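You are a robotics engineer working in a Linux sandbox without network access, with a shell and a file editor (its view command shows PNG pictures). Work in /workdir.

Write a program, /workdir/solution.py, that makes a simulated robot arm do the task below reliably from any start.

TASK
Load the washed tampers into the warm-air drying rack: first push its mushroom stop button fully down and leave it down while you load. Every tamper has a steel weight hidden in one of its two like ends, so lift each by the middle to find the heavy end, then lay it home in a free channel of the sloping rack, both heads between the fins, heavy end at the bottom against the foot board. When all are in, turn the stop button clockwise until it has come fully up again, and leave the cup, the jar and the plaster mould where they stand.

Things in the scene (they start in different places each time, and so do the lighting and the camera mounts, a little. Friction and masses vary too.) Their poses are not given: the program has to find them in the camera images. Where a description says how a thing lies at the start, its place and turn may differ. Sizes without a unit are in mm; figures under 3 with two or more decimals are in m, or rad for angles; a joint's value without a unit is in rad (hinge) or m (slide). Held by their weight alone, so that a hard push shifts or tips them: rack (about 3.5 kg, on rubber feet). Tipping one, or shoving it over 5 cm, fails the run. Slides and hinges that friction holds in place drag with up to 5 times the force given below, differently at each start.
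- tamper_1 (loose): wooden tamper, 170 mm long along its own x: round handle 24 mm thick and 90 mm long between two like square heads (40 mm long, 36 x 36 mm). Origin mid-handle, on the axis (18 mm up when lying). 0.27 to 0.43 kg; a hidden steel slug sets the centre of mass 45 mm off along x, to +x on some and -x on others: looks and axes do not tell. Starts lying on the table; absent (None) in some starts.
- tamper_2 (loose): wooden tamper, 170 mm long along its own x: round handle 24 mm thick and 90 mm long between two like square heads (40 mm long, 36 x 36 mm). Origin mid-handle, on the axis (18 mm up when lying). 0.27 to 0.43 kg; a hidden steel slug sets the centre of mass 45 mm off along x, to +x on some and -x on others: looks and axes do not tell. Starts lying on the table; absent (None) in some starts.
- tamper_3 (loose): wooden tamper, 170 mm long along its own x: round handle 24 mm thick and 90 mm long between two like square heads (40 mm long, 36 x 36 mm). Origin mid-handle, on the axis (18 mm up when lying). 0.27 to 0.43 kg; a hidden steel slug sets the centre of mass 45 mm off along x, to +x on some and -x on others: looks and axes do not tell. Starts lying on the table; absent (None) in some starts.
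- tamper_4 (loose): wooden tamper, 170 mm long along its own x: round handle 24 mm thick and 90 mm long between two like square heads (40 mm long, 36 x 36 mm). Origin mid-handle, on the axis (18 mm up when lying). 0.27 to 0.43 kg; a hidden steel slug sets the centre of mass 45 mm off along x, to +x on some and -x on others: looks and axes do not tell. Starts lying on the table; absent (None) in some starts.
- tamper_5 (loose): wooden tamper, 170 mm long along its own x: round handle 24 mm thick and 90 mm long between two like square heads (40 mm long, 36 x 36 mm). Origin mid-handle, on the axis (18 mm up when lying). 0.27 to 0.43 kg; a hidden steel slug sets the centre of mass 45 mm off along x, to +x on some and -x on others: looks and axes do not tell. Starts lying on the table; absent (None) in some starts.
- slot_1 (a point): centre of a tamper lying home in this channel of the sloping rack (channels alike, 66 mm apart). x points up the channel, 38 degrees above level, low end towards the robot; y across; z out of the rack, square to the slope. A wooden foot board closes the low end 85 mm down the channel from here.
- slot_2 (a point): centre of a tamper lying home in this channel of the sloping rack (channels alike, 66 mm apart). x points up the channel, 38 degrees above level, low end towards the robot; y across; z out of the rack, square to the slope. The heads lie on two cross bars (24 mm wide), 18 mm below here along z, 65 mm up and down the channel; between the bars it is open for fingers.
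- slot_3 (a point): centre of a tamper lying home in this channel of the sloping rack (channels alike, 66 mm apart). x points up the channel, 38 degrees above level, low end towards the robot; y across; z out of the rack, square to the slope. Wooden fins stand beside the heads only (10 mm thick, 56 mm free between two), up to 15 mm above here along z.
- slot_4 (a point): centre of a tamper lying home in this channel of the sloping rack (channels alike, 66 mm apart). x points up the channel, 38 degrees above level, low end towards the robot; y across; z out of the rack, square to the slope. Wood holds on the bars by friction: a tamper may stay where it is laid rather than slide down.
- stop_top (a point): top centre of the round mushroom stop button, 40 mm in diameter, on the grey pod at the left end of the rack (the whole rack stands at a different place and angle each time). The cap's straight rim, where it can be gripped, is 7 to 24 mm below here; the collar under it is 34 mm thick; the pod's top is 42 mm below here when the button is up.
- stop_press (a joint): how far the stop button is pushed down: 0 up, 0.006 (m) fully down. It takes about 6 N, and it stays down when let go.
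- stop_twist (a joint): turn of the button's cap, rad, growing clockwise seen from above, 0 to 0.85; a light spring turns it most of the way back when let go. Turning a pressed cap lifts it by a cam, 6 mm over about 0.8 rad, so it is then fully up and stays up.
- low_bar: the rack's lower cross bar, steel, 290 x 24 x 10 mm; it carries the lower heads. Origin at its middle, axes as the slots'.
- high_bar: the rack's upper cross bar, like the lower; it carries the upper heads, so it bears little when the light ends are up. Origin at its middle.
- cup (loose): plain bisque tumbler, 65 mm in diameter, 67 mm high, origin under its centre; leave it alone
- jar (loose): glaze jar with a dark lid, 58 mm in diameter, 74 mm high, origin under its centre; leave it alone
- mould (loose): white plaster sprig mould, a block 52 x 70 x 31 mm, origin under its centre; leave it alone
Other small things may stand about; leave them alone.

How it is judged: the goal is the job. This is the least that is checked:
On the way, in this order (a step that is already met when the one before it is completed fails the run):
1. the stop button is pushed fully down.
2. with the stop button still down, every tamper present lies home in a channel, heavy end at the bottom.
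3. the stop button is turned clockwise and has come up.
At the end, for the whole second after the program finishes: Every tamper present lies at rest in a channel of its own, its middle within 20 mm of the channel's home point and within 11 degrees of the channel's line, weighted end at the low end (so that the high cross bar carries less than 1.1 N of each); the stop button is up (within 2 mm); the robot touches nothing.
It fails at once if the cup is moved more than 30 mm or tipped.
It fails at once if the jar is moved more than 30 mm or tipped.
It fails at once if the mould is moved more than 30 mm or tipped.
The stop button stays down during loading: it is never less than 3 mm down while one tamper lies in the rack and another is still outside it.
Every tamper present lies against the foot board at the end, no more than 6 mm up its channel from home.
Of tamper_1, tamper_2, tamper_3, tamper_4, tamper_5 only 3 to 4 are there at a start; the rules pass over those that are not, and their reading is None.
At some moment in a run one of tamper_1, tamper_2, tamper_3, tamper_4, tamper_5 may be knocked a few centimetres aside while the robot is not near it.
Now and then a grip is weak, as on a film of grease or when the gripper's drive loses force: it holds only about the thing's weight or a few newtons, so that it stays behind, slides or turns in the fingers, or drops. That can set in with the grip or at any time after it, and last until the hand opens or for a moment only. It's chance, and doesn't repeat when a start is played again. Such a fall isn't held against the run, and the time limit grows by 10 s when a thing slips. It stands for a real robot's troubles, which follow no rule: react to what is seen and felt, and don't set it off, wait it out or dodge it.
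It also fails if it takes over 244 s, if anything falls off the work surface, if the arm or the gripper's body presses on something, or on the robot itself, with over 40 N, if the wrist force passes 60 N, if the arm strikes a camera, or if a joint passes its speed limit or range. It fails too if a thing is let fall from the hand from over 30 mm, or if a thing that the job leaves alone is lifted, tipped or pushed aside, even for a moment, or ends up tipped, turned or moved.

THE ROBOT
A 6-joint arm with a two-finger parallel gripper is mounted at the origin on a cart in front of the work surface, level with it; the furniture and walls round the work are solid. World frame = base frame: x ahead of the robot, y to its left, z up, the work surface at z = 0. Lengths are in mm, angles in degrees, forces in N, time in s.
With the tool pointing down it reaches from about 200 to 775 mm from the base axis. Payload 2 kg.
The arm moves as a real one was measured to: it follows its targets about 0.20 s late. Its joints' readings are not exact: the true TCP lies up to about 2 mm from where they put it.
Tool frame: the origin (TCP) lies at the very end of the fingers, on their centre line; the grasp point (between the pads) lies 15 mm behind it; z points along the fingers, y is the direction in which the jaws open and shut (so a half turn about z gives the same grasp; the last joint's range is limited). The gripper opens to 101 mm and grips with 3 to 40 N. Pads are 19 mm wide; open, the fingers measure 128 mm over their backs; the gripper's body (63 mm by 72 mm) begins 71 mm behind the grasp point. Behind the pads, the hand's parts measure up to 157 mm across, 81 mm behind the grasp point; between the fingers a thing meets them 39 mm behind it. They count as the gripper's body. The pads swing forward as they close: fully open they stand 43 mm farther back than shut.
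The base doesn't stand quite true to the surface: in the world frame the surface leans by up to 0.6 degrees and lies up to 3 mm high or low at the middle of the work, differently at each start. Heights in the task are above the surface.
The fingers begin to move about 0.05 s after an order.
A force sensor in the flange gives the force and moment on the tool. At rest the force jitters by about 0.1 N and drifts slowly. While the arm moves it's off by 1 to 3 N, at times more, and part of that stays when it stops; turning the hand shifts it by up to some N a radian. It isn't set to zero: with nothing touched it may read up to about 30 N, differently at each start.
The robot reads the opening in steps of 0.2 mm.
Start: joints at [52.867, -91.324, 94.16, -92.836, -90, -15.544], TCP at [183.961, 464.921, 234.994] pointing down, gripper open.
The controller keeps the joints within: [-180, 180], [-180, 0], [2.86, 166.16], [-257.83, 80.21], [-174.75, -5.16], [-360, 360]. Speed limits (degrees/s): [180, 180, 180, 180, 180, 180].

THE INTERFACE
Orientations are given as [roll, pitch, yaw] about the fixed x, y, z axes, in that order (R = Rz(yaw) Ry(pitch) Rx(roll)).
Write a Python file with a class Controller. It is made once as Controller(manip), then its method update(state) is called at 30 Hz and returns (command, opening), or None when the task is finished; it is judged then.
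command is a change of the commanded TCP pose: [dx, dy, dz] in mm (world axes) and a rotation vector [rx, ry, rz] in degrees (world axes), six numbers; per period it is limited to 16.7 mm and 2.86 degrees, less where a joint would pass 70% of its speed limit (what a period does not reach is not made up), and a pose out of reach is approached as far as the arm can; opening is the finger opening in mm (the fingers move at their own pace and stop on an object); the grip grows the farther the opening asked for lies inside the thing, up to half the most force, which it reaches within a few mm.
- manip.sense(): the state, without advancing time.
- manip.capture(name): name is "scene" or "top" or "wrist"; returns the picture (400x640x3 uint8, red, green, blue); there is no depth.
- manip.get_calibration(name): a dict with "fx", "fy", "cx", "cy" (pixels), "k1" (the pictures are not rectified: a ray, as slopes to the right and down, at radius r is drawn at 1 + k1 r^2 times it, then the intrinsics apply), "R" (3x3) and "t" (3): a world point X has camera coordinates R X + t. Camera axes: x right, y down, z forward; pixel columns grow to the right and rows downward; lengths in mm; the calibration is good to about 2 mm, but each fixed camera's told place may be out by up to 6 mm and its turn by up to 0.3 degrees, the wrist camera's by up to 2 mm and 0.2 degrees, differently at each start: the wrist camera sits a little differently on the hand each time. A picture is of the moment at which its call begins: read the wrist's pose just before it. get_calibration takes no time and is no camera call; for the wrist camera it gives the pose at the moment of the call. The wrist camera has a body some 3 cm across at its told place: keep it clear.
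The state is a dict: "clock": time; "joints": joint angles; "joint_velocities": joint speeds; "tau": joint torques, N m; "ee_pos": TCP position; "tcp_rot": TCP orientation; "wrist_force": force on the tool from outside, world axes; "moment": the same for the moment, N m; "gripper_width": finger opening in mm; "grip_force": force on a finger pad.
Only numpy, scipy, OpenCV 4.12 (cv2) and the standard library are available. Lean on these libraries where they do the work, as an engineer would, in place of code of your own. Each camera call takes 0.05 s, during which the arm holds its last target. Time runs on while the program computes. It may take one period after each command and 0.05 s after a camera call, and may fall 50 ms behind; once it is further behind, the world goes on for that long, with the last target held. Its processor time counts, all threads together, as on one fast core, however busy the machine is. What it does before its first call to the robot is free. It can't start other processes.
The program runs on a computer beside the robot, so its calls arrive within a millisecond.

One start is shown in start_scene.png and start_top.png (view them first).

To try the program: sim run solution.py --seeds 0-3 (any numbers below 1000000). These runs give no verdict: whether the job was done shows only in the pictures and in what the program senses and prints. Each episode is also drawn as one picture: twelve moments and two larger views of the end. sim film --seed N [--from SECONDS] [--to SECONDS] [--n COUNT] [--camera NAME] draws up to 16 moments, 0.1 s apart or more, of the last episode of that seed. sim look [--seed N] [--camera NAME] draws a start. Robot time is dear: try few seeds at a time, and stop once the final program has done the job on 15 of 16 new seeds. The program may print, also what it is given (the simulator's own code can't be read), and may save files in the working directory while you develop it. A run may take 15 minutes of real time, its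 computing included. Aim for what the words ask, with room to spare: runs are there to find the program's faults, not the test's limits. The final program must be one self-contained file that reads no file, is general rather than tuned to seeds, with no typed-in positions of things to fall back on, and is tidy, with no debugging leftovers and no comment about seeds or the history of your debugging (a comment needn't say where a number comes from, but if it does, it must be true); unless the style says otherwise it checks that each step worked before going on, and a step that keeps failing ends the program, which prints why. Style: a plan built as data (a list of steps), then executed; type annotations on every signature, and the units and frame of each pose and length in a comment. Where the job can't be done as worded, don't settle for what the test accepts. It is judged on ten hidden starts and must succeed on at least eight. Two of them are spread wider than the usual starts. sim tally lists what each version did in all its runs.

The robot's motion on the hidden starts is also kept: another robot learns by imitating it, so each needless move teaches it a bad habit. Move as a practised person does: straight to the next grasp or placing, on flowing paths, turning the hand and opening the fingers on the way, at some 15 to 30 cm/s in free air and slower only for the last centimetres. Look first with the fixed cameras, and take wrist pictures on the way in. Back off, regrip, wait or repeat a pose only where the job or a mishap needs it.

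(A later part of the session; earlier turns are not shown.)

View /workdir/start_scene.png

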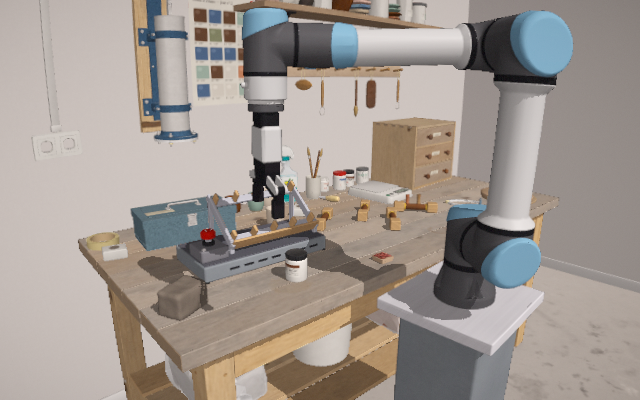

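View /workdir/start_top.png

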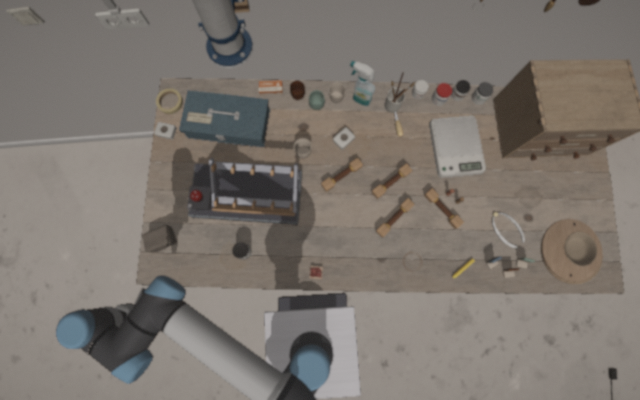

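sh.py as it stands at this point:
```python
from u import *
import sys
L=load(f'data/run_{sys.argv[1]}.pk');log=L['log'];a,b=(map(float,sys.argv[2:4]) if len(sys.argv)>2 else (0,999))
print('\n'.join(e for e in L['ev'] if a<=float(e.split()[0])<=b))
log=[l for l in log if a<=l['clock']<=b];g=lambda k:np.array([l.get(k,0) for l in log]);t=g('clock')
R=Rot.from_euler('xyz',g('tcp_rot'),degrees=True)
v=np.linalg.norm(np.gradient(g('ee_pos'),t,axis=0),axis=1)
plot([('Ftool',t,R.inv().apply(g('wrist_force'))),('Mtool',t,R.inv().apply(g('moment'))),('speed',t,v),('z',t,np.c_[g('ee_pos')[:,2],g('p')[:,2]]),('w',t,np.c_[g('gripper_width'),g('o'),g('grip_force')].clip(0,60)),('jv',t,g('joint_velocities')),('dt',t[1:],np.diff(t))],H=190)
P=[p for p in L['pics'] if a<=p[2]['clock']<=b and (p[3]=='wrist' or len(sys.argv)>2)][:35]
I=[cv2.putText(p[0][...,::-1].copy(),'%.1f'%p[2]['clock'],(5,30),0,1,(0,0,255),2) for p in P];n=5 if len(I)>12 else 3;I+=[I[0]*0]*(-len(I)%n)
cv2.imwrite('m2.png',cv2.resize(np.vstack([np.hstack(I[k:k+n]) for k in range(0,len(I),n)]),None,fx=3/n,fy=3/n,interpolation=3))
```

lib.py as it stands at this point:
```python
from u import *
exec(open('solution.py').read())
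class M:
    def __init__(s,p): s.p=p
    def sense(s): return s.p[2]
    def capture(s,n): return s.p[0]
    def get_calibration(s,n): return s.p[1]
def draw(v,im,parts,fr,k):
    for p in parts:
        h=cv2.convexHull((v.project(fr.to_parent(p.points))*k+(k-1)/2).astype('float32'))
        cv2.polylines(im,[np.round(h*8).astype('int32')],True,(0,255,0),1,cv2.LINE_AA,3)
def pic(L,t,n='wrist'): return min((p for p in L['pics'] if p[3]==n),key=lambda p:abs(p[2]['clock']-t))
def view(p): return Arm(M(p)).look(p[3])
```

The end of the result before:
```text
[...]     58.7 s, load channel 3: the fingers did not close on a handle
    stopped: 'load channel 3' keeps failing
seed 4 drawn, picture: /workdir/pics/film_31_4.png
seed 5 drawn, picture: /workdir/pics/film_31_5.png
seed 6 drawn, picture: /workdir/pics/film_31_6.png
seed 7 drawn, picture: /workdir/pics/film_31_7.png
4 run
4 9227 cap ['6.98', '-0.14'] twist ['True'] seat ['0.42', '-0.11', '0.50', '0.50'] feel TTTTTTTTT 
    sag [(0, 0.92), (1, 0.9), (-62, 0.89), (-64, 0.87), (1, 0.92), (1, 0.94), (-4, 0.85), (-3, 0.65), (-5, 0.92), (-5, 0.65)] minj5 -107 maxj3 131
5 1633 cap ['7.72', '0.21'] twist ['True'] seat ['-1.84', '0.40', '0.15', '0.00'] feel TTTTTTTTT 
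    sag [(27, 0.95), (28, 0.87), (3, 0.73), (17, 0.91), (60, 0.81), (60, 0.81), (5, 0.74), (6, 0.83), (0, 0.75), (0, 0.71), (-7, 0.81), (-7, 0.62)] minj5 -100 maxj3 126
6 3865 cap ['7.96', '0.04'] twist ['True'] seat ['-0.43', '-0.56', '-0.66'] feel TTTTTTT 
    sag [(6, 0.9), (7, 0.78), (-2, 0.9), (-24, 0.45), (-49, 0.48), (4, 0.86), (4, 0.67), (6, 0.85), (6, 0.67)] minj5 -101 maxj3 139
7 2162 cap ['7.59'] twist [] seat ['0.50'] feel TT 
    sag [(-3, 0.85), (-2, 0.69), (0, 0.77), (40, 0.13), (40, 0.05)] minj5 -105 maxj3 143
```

```bash
cd /workdir; python3 sh.py 3865 17 36 | grep -v fit_outline; cp m2.png m3.png; python3 sh.py 2162 19 30 | grep -v xfit_outline
```

View /workdir/m2.png

View /workdir/m3.png

```text
18.6 measure_grip ([0.4, 0.7, 13.9, 0.0, -1.8], 0.90)
18.6 <pick 1
18.6 >carry
19.3 measure_grip ([0.8, 2.0, 13.7, 0.0, -23.7], 0.45)
19.8 >recover
20.0 <recover None
20.0 >search
22.6 loose_tampers ([541.9, -120.3, 15.2, 73.9, -5.1], [495.5, 219.6, 140.9, 177.6, -36.2])
22.6 >move_to_clear_place
28.0 measure_grip ([18.8, 1.3, 10.1, 0.0, -49.0], 0.48)
28.0 >set_down
32.0 >feel
32.2 <feel True
33.3 <set_down None
33.3 <move_to_clear_place None
33.3 <search None
33.3 next_tamper [333.4, -291.1, 18.0, 46.3, 0.0]
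33.3 >pick
19.8 fit_outline ([-0.7, -0.7, 13.3, 0.0, -7.7], 0.11)
19.8 fit_outline ([-1.7, -1.5, 13.3, 0.0, 4.3], 0.10)
19.8 fit_outline ([-2.5, -0.8, 13.2, 0.0, 24.9], 0.10)
19.8 fit_outline ([-0.0, -0.9, 13.6, 0.0, 40.5], 0.13)
19.8 measure_grip ([-0.0, -0.9, 13.6, 0.0, 40.5], 0.13)
19.8 >recover
20.0 fit_outline ([0.0, -0.3, 10.0, 0.0, 11.5], 0.00)
20.0 fit_outline ([0.2, -0.2, 10.0, 0.0, 25.0], 0.02)
20.0 fit_outline ([-0.3, 0.3, 10.0, 0.0, 40.2], 0.05)
20.0 fit_outline ([-0.0, 0.0, 10.0, 0.0, 55.7], 0.02)
20.0 fit_outline ([0.0, 0.0, 10.0, 0.0, 70.0], 0.00)
20.0 fit_outline ([-15.4, 0.0, 10.0, 0.0, 11.6], 0.02)
20.0 fit_outline ([-13.6, -0.5, 10.0, 0.0, 24.5], 0.00)
20.0 fit_outline ([-13.8, -0.2, 10.0, 0.0, 39.4], 0.04)
20.0 fit_outline ([-14.0, 0.0, 10.0, 0.0, 55.0], 0.00)
20.0 fit_outline ([-14.0, 0.0, 10.0, 0.0, 70.0], 0.00)
20.0 fit_outline ([-29.4, 0.2, 10.0, 0.0, 11.0], 0.04)
20.0 fit_outline ([-28.0, -0.1, 10.0, 0.0, 24.3], 0.04)
20.0 fit_outline ([-27.3, 0.0, 9.9, 0.0, 35.2], 0.00)
20.0 fit_outline ([-28.0, 0.0, 10.0, 0.0, 55.0], 0.00)
20.0 fit_outline ([-28.0, 0.0, 10.0, 0.0, 70.0], 0.00)
20.0 measure_grip ([-0.3, 0.3, 10.0, 0.0, 40.2], 0.05)
20.0 >set_down
20.7 <set_down None
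20.7 <recover None
20.7 >search
23.4 fit_outline ([511.3, 202.0, 155.8, 34.3, -22.9], 0.18)
23.4 fit_outline ([503.0, 191.9, 167.4, 27.4, -11.2], 0.18)
23.4 fit_outline ([505.7, 200.3, 156.4, 37.3, -29.5], 0.14)
23.4 fit_outline ([319.3, 50.0, 15.5, 90.3, 1.3], 0.63)
23.4 fit_outline ([319.8, 49.8, 16.9, 90.6, 0.4], 0.60)
23.4 fit_outline ([320.1, 49.4, 17.6, 90.2, 1.8], 0.67)
23.4 fit_outline ([328.3, 45.0, 40.8, 82.2, 23.0], 0.46)
23.4 fit_outline ([324.2, 49.5, 30.7, 93.7, -10.2], 0.51)
23.4 fit_outline ([323.5, 49.9, 29.2, 93.5, -10.0], 0.54)
23.4 fit_outline ([336.6, 28.3, 75.0, 73.9, 47.9], 0.25)
23.4 fit_outline ([337.6, 39.5, 76.0, 79.0, 37.7], 0.27)
23.4 fit_outline ([336.6, 40.0, 71.4, 79.5, 36.4], 0.26)
23.4 fit_outline ([506.0, 192.4, 168.2, 36.7, -27.6], 0.12)
23.4 fit_outline ([516.2, 179.0, 193.3, 3.5, 27.3], 0.13)
23.4 fit_outline ([511.3, 191.8, 172.2, 2.8, 28.8], 0.18)
23.4 fit_outline ([505.2, 213.9, 133.5, -5.8, 36.3], 0.40)
23.4 fit_outline ([494.5, 202.7, 139.8, 13.7, 26.7], 0.12)
23.4 fit_outline ([496.5, 203.5, 140.6, 20.2, 11.4], 0.14)
23.4 fit_outline ([331.7, 54.2, 58.4, 98.2, -28.5], 0.38)
23.4 fit_outline ([342.1, 57.0, 74.9, 106.4, -33.9], 0.26)
23.4 fit_outline ([328.3, 57.5, 47.5, 98.4, -27.4], 0.35)
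23.4 fit_outline ([349.2, 41.3, 110.4, 98.0, -31.2], 0.17)
23.4 fit_outline ([351.3, 38.8, 104.4, 99.0, -22.5], 0.15)
23.4 fit_outline ([356.9, 39.0, 129.0, 101.2, -31.3], 0.06)
23.4 loose_tampers ([320.1, 49.4, 17.6, 90.2, 1.8], [505.2, 213.9, 133.5, -5.8, 36.3], [331.7, 54.2, 58.4, 98.2, -28.5])
23.4 fit_outline ([505.2, 213.1, 135.8, -7.2, 37.4], 0.49)
23.4 >move_to_clear_place
27.9 >search
```

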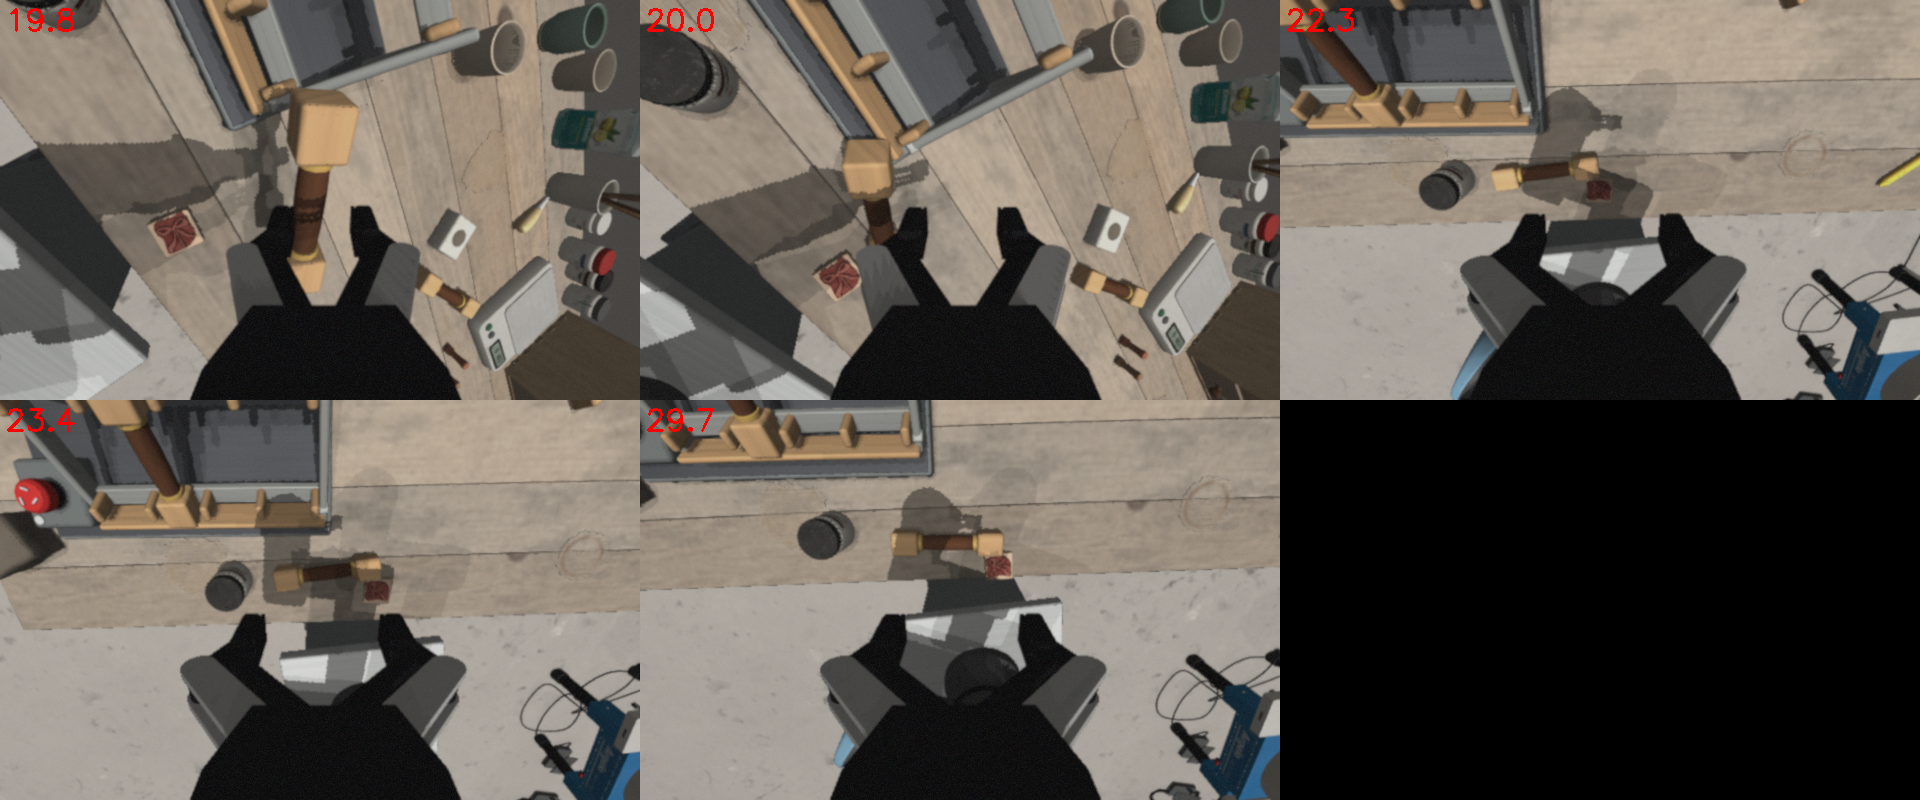

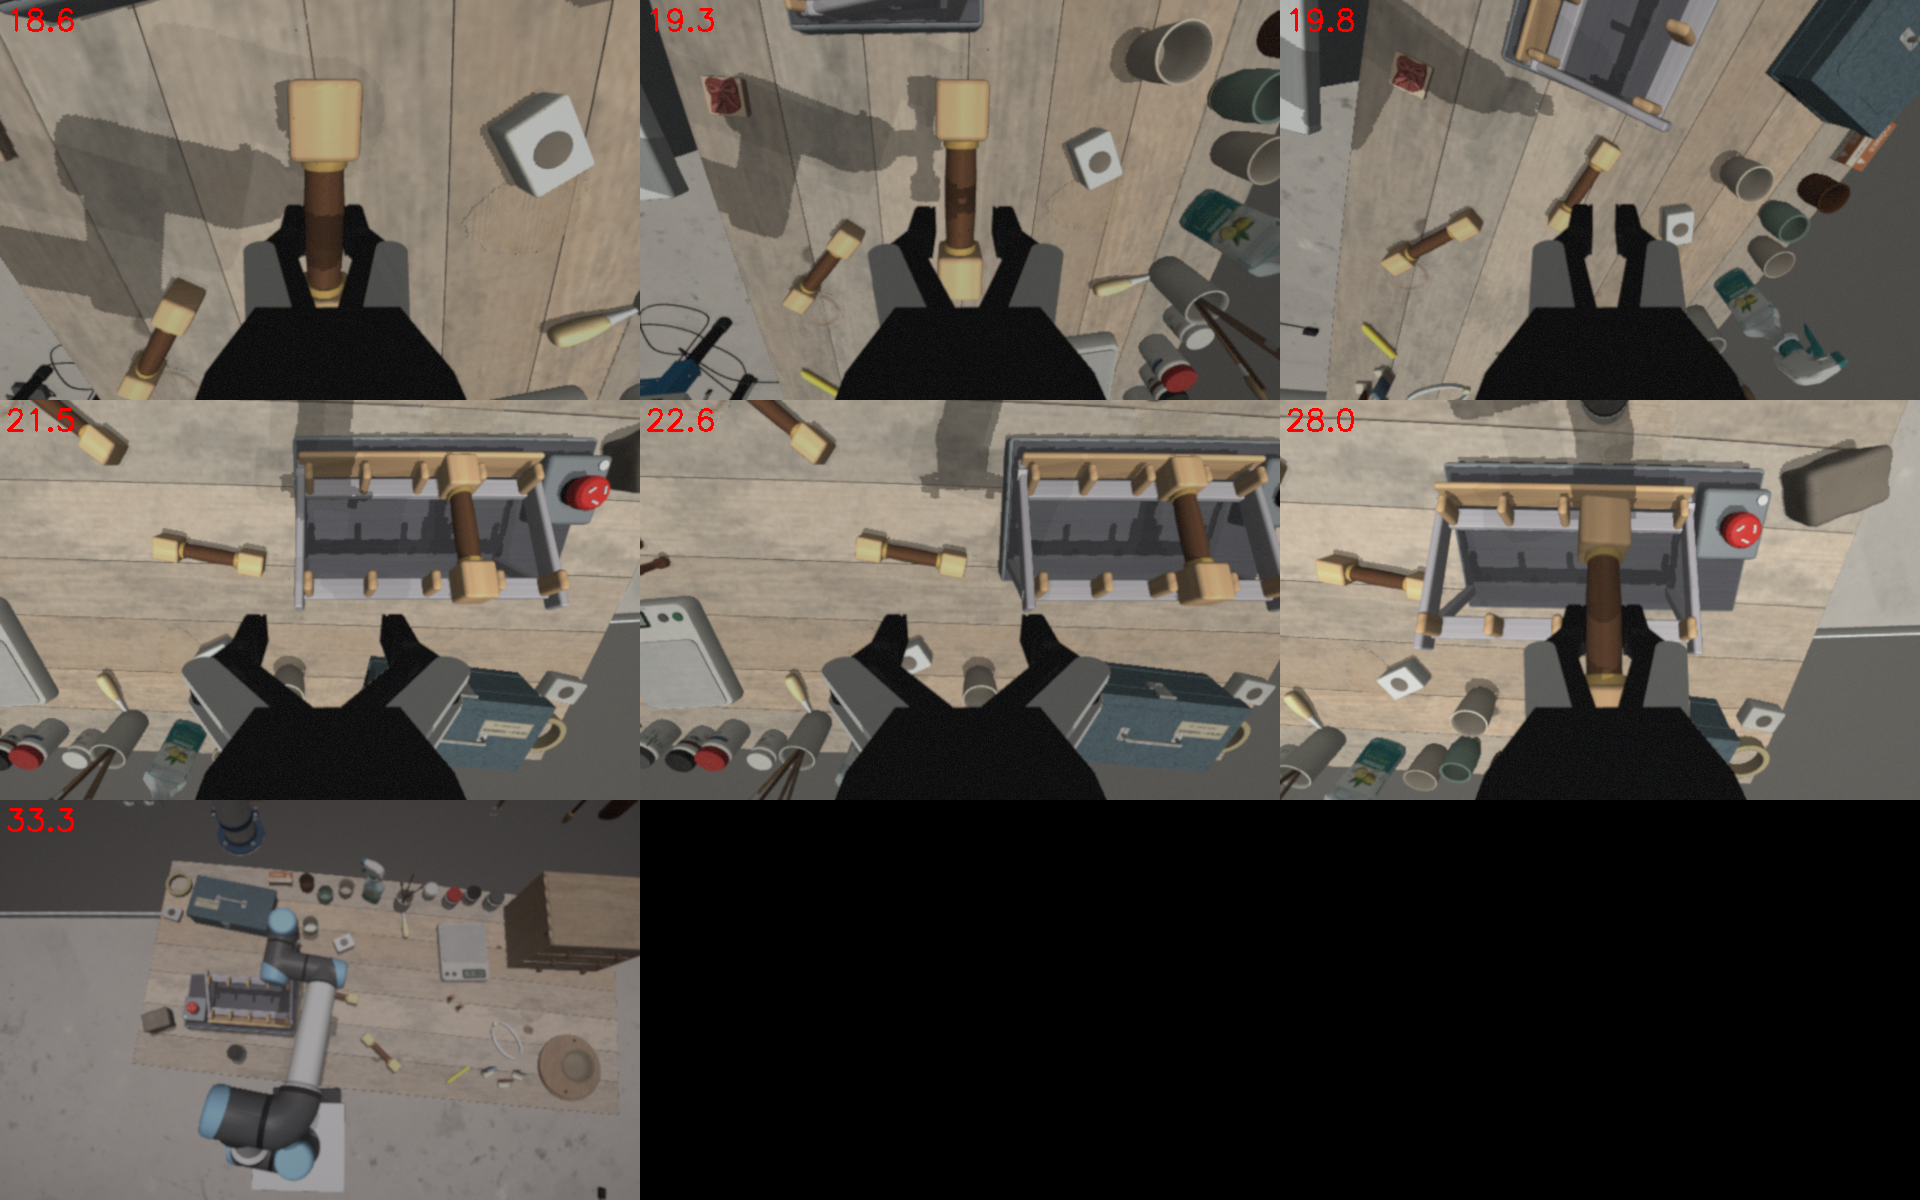

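```bash
cd /workdir; python3 sh.py 3865 9 23 | grep -E "38.0\]|^22.6" | tail -32
```

```text
12.2 fit_outline ([492.1, 174.9, 136.6, -3.5, 38.0], 0.87)
14.7 fit_outline ([492.6, 174.7, 136.6, -3.4, 38.0], 0.89)
22.6 fit_outline ([496.0, 219.9, 139.7, -1.0, 35.0], 0.44)
22.6 fit_outline ([496.1, 219.0, 139.1, 8.8, 26.0], 0.26)
22.6 fit_outline ([501.3, 215.4, 150.1, 25.8, -6.1], 0.22)
22.6 fit_outline ([541.9, -120.3, 15.2, 73.9, -5.1], 0.56)
22.6 fit_outline ([538.3, -117.8, 27.6, 77.3, 5.8], 0.49)
22.6 fit_outline ([540.7, -119.6, 19.3, 75.6, 0.1], 0.54)
22.6 fit_outline ([537.5, -118.2, 29.9, 78.0, 7.8], 0.47)
22.6 fit_outline ([536.5, -117.8, 33.7, 78.5, 10.1], 0.44)
22.6 fit_outline ([537.2, -118.4, 29.8, 78.2, 8.0], 0.41)
22.6 fit_outline ([495.5, 219.6, 140.9, 177.6, -36.2], 0.44)
22.6 fit_outline ([493.5, 200.2, 169.7, 26.1, -5.1], 0.14)
22.6 fit_outline ([495.6, 219.3, 140.9, 177.9, -35.7], 0.43)
22.6 fit_outline ([528.5, -87.4, 76.5, 46.9, -55.9], 0.17)
22.6 fit_outline ([519.8, -91.3, 103.3, 84.0, 35.8], 0.11)
22.6 fit_outline ([523.7, -94.4, 92.9, 59.9, -47.1], 0.19)
22.6 fit_outline ([517.3, -85.1, 111.3, 49.8, -54.7], 0.09)
22.6 fit_outline ([515.9, -83.0, 108.8, 33.5, -53.0], 0.12)
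22.6 fit_outline ([515.3, -93.0, 115.7, 83.2, 33.5], 0.18)
22.6 fit_outline ([478.3, 195.9, 177.5, 14.4, 7.5], 0.18)
22.6 fit_outline ([485.1, 182.7, 199.8, 34.8, -13.2], 0.07)
22.6 fit_outline ([489.4, 193.8, 179.5, 27.3, -6.9], 0.08)
22.6 fit_outline ([515.5, -113.0, 93.8, 90.3, 37.7], 0.21)
22.6 fit_outline ([511.3, -114.6, 100.2, 94.7, 41.5], 0.19)
22.6 fit_outline ([513.1, -116.7, 98.8, 87.8, 15.2], 0.11)
22.6 loose_tampers ([541.9, -120.3, 15.2, 73.9, -5.1], [495.5, 219.6, 140.9, 177.6, -36.2])
22.6 fit_outline ([494.2, 209.3, 136.9, -3.7, 37.7], 0.09)
22.6 >move_to_clear_place
```

```bash
cd /workdir; python3 sh.py 3865 8 15.5; cat > t11.py <<'E'
from lib import *
L=load('data/run_3865.pk');I=[];rack=np.array([492.6,174.7,136.6,-3.4,38])
for t in (12.2,14.7,21.5,22.6):
    p=pic(L,t);v=view(p);im=cv2.resize(p[0][...,::-1],None,fx=1.5,fy=1.5);draw(v,im,RACK,rod_frame(rack),1.5);I.append(im);print(fit_outline([v],RACK_WOOD,rack,(10,10,4,3,0),(18,8,4,2)))
cv2.imwrite('m2.png',np.vstack([np.hstack(I[:2]),np.hstack(I[2:])]))
E
python3 t11.py
```

View /workdir/m2.png

```text
9.2 fit_outline ([-0.1, 1.0, 13.8, 0.0, 6.3], 0.90)
9.2 measure_grip ([-0.1, 1.0, 13.8, 0.0, 6.3], 0.90)
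9.2 <pick -1
9.2 >carry
12.2 fit_outline ([0.2, 1.1, 13.9, 0.0, 6.8], 0.78)
12.2 measure_grip ([0.2, 1.1, 13.9, 0.0, 6.8], 0.78)
12.2 fit_outline ([492.1, 174.9, 136.6, -3.5, 38.0], 0.87)
12.2 <carry None
12.2 >lay
12.8 >feel
13.2 <feel True
13.2 >feel
14.0 <feel True
14.7 fit_outline ([492.6, 174.7, 136.6, -3.4, 38.0], 0.89)
14.7 fit_outline ([-0.4, 33.2, -0.3, -0.3, -0.4], 0.78)
14.7 seat_of -0.43
14.7 <lay None
14.7 fit_outline ([332.8, -291.0, 18.0, 46.4, 0.0], 0.68)
14.7 fit_outline ([555.9, -142.3, 18.0, 76.5, 0.0], 0.78)
14.7 next_tamper [555.9, -142.3, 18.0, 76.5, 0.0]
14.7 >pick
(array([492.15243631, 174.86386478, 136.5242417 ,  -3.46665226,
        38.        ]), 0.7224489795918367)
(array([492.59794148, 174.78371783, 136.64438044,  -3.43535824,
        38.        ]), 0.7433333333333333)
(array([494.39982053, 176.88453804, 138.46771324,  -3.52567798,
        38.        ]), 0.6138211382113821)
(array([495.30270599, 176.46266197, 138.95988604,  -3.51956096,
        38.        ]), 0.5)
```

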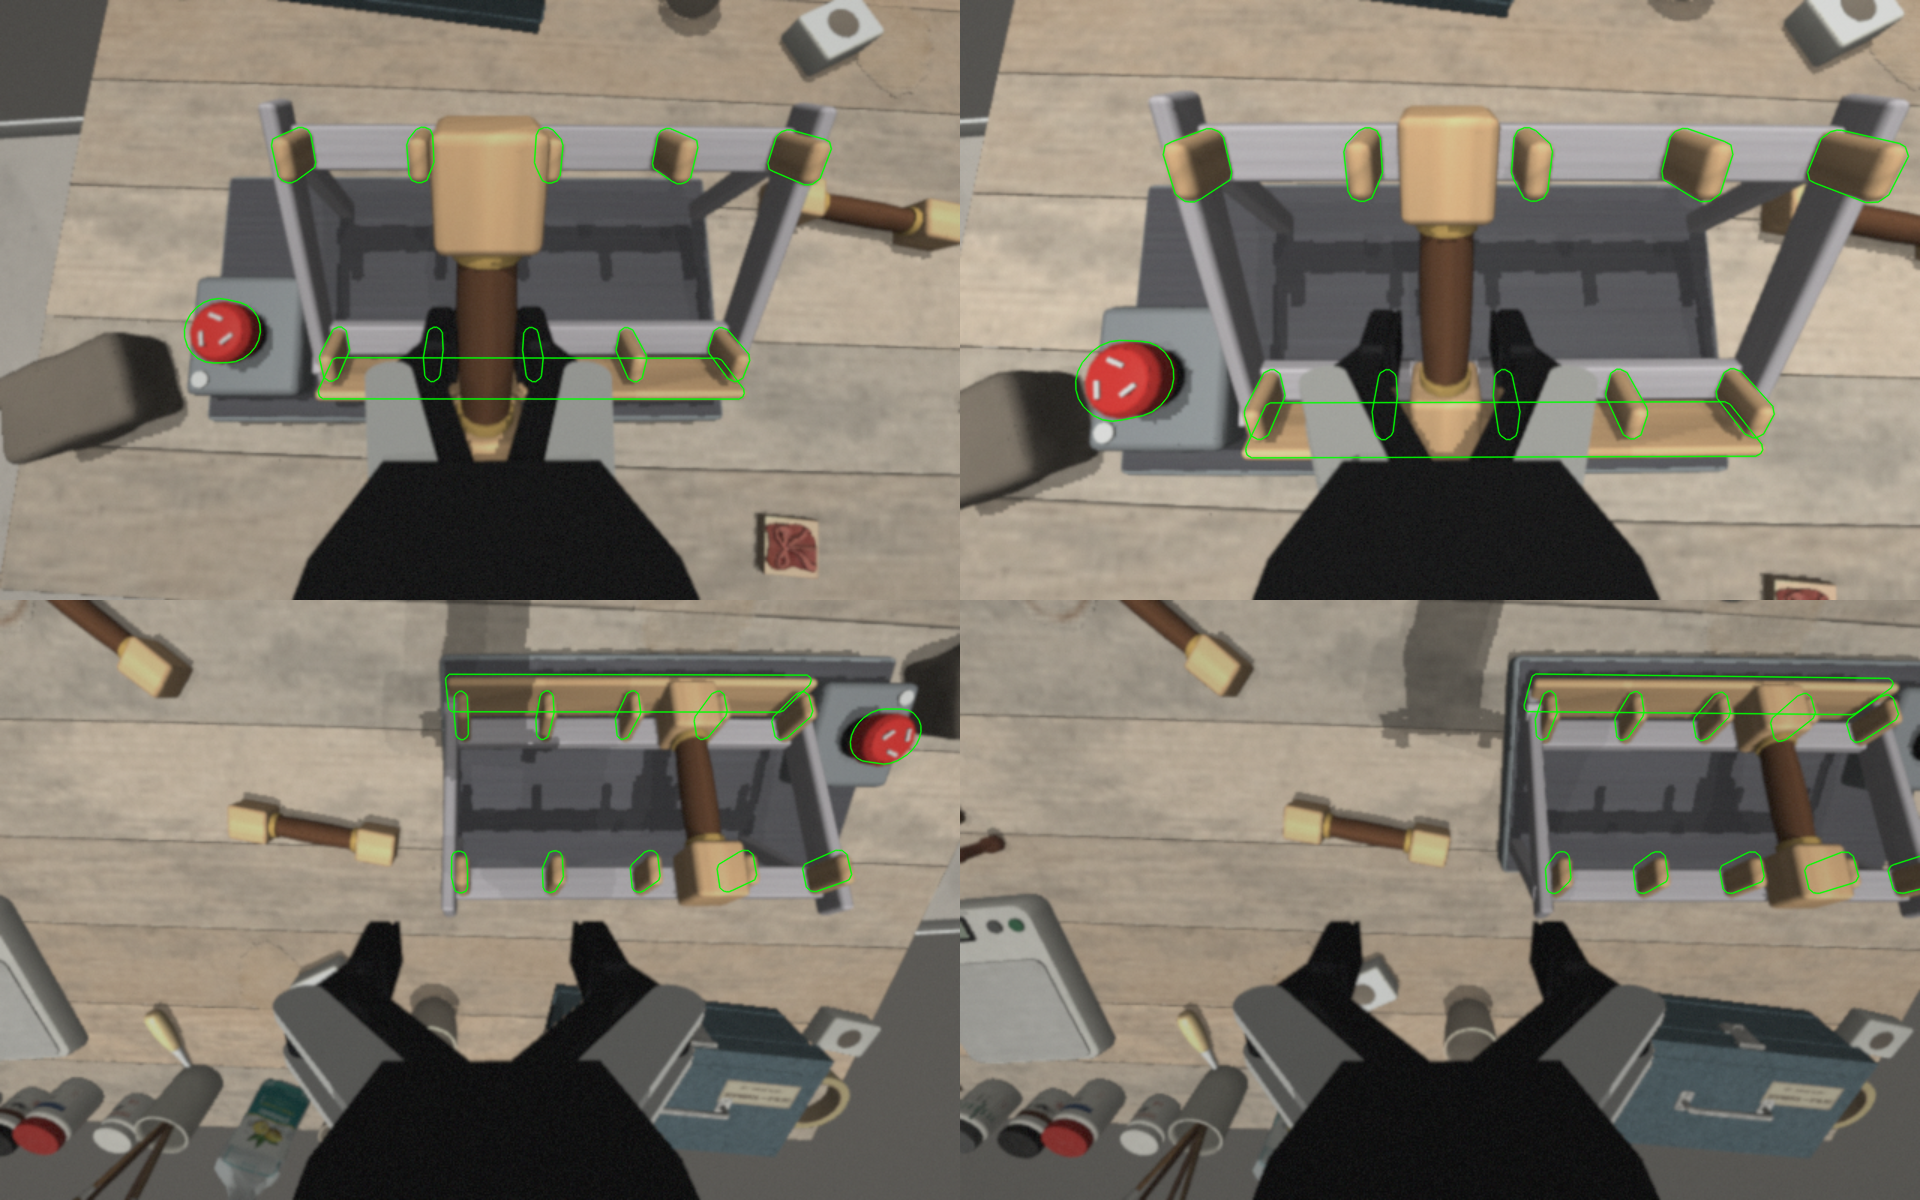

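```bash
cd /workdir; sim film --seed 6 --from 14.4 --to 21.5 --n 16 --camera top; cat > t12.py <<'E'
from lib import *
import glob
for f in sorted(glob.glob('data/run_*.pk')):
    L=load(f);ev=L['ev'];loaded=[];out=[]
    for i,e in enumerate(ev):
        if 'seat_of' in e:
            p=pic(L,float(e.split()[0]));v=view(p);k=i
            while '38.0]' not in ev[k]: k-=1
            S=rod_frame(np.array(eval(ev[k].split(' ',2)[2])[0]));y=eval(ev[i-1].split(' ',2)[2])[0][1];ch=min(CHANNELS,key=lambda c:abs(c-y));o=[]
            for c in loaded:
                q,s=max((fit_outline([v],TAMPER,np.array([0,c+d,0,0,0]),(5,5,1,3,1),(8,4,2),lambda p:S@rod_frame(p)) for d in (0,-8,8)),key=lambda r:r[1]);o.append((round(q[0]),round(q[1]-c),round(s,1)))
            out.append(o);loaded.append(ch)
    print(f,out[1:])
E
python3 t12.py
```

```text
picture: /workdir/pics/part_0_6.png
data/run_1061.pk [[(0, 1, 0.6)], [(0, 1, 0.5), (0, 0, 0.6)], [(0, 2, 0.4), (0, 1, 0.5), (0, 0, 0.5)]]
data/run_1633.pk [[(0, 1, 0.7)], [(1, 1, 0.5), (1, 0, 0.5)], [(1, 3, 0.4), (0, 2, 0.5), (0, 2, 0.5)]]
data/run_2162.pk []
data/run_218.pk [[(0, 2, 0.7)], [(1, 3, 0.4), (0, 0, 0.5)], [(0, 2, 0.4), (0, 1, 0.6), (0, 1, 0.5)]]
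data/run_2683.pk [[(0, 0, 0.5)], [(0, 1, 0.5), (0, 1, 0.6)]]
data/run_308.pk [[(0, 3, 0.7)], [(0, 4, 0.4), (1, 2, 0.6)], [(-1, 5, 0.4), (-1, 3, 0.5), (0, 2, 0.7)]]
data/run_3648.pk [[(-1, 1, 0.7)], [(-2, 3, 0.6), (-1, 1, 0.8)], [(1, 2, 0.4), (0, 0, 0.5), (0, 10, 0.6)]]
data/run_3865.pk [[(2, 11, 0.0)], [(-3, -11, 0.1), (-1, 1, 0.6)]]
data/run_3943.pk [[(-1, 1, 0.5)], [(0, 1, 0.5), (0, 1, 0.5)]]
data/run_4095.pk [[(0, 2, 0.7)], [(0, 2, 0.6), (-1, 2, 0.7)], [(2, 4, 0.5), (1, 3, 0.5), (-1, 1, 0.5)]]
data/run_6003.pk [[(0, 2, 0.6)], [(0, 3, 0.4), (-1, 3, 0.5)], [(0, 4, 0.4), (0, 3, 0.4), (0, 2, 0.4)]]
data/run_9227.pk [[(0, 2, 0.6)], [(1, 2, 0.5), (0, 1, 0.6)], [(1, 4, 0.6), (0, 2, 0.5), (0, 1, 0.5)]]
```

View /workdir/pics/part_0_6.png

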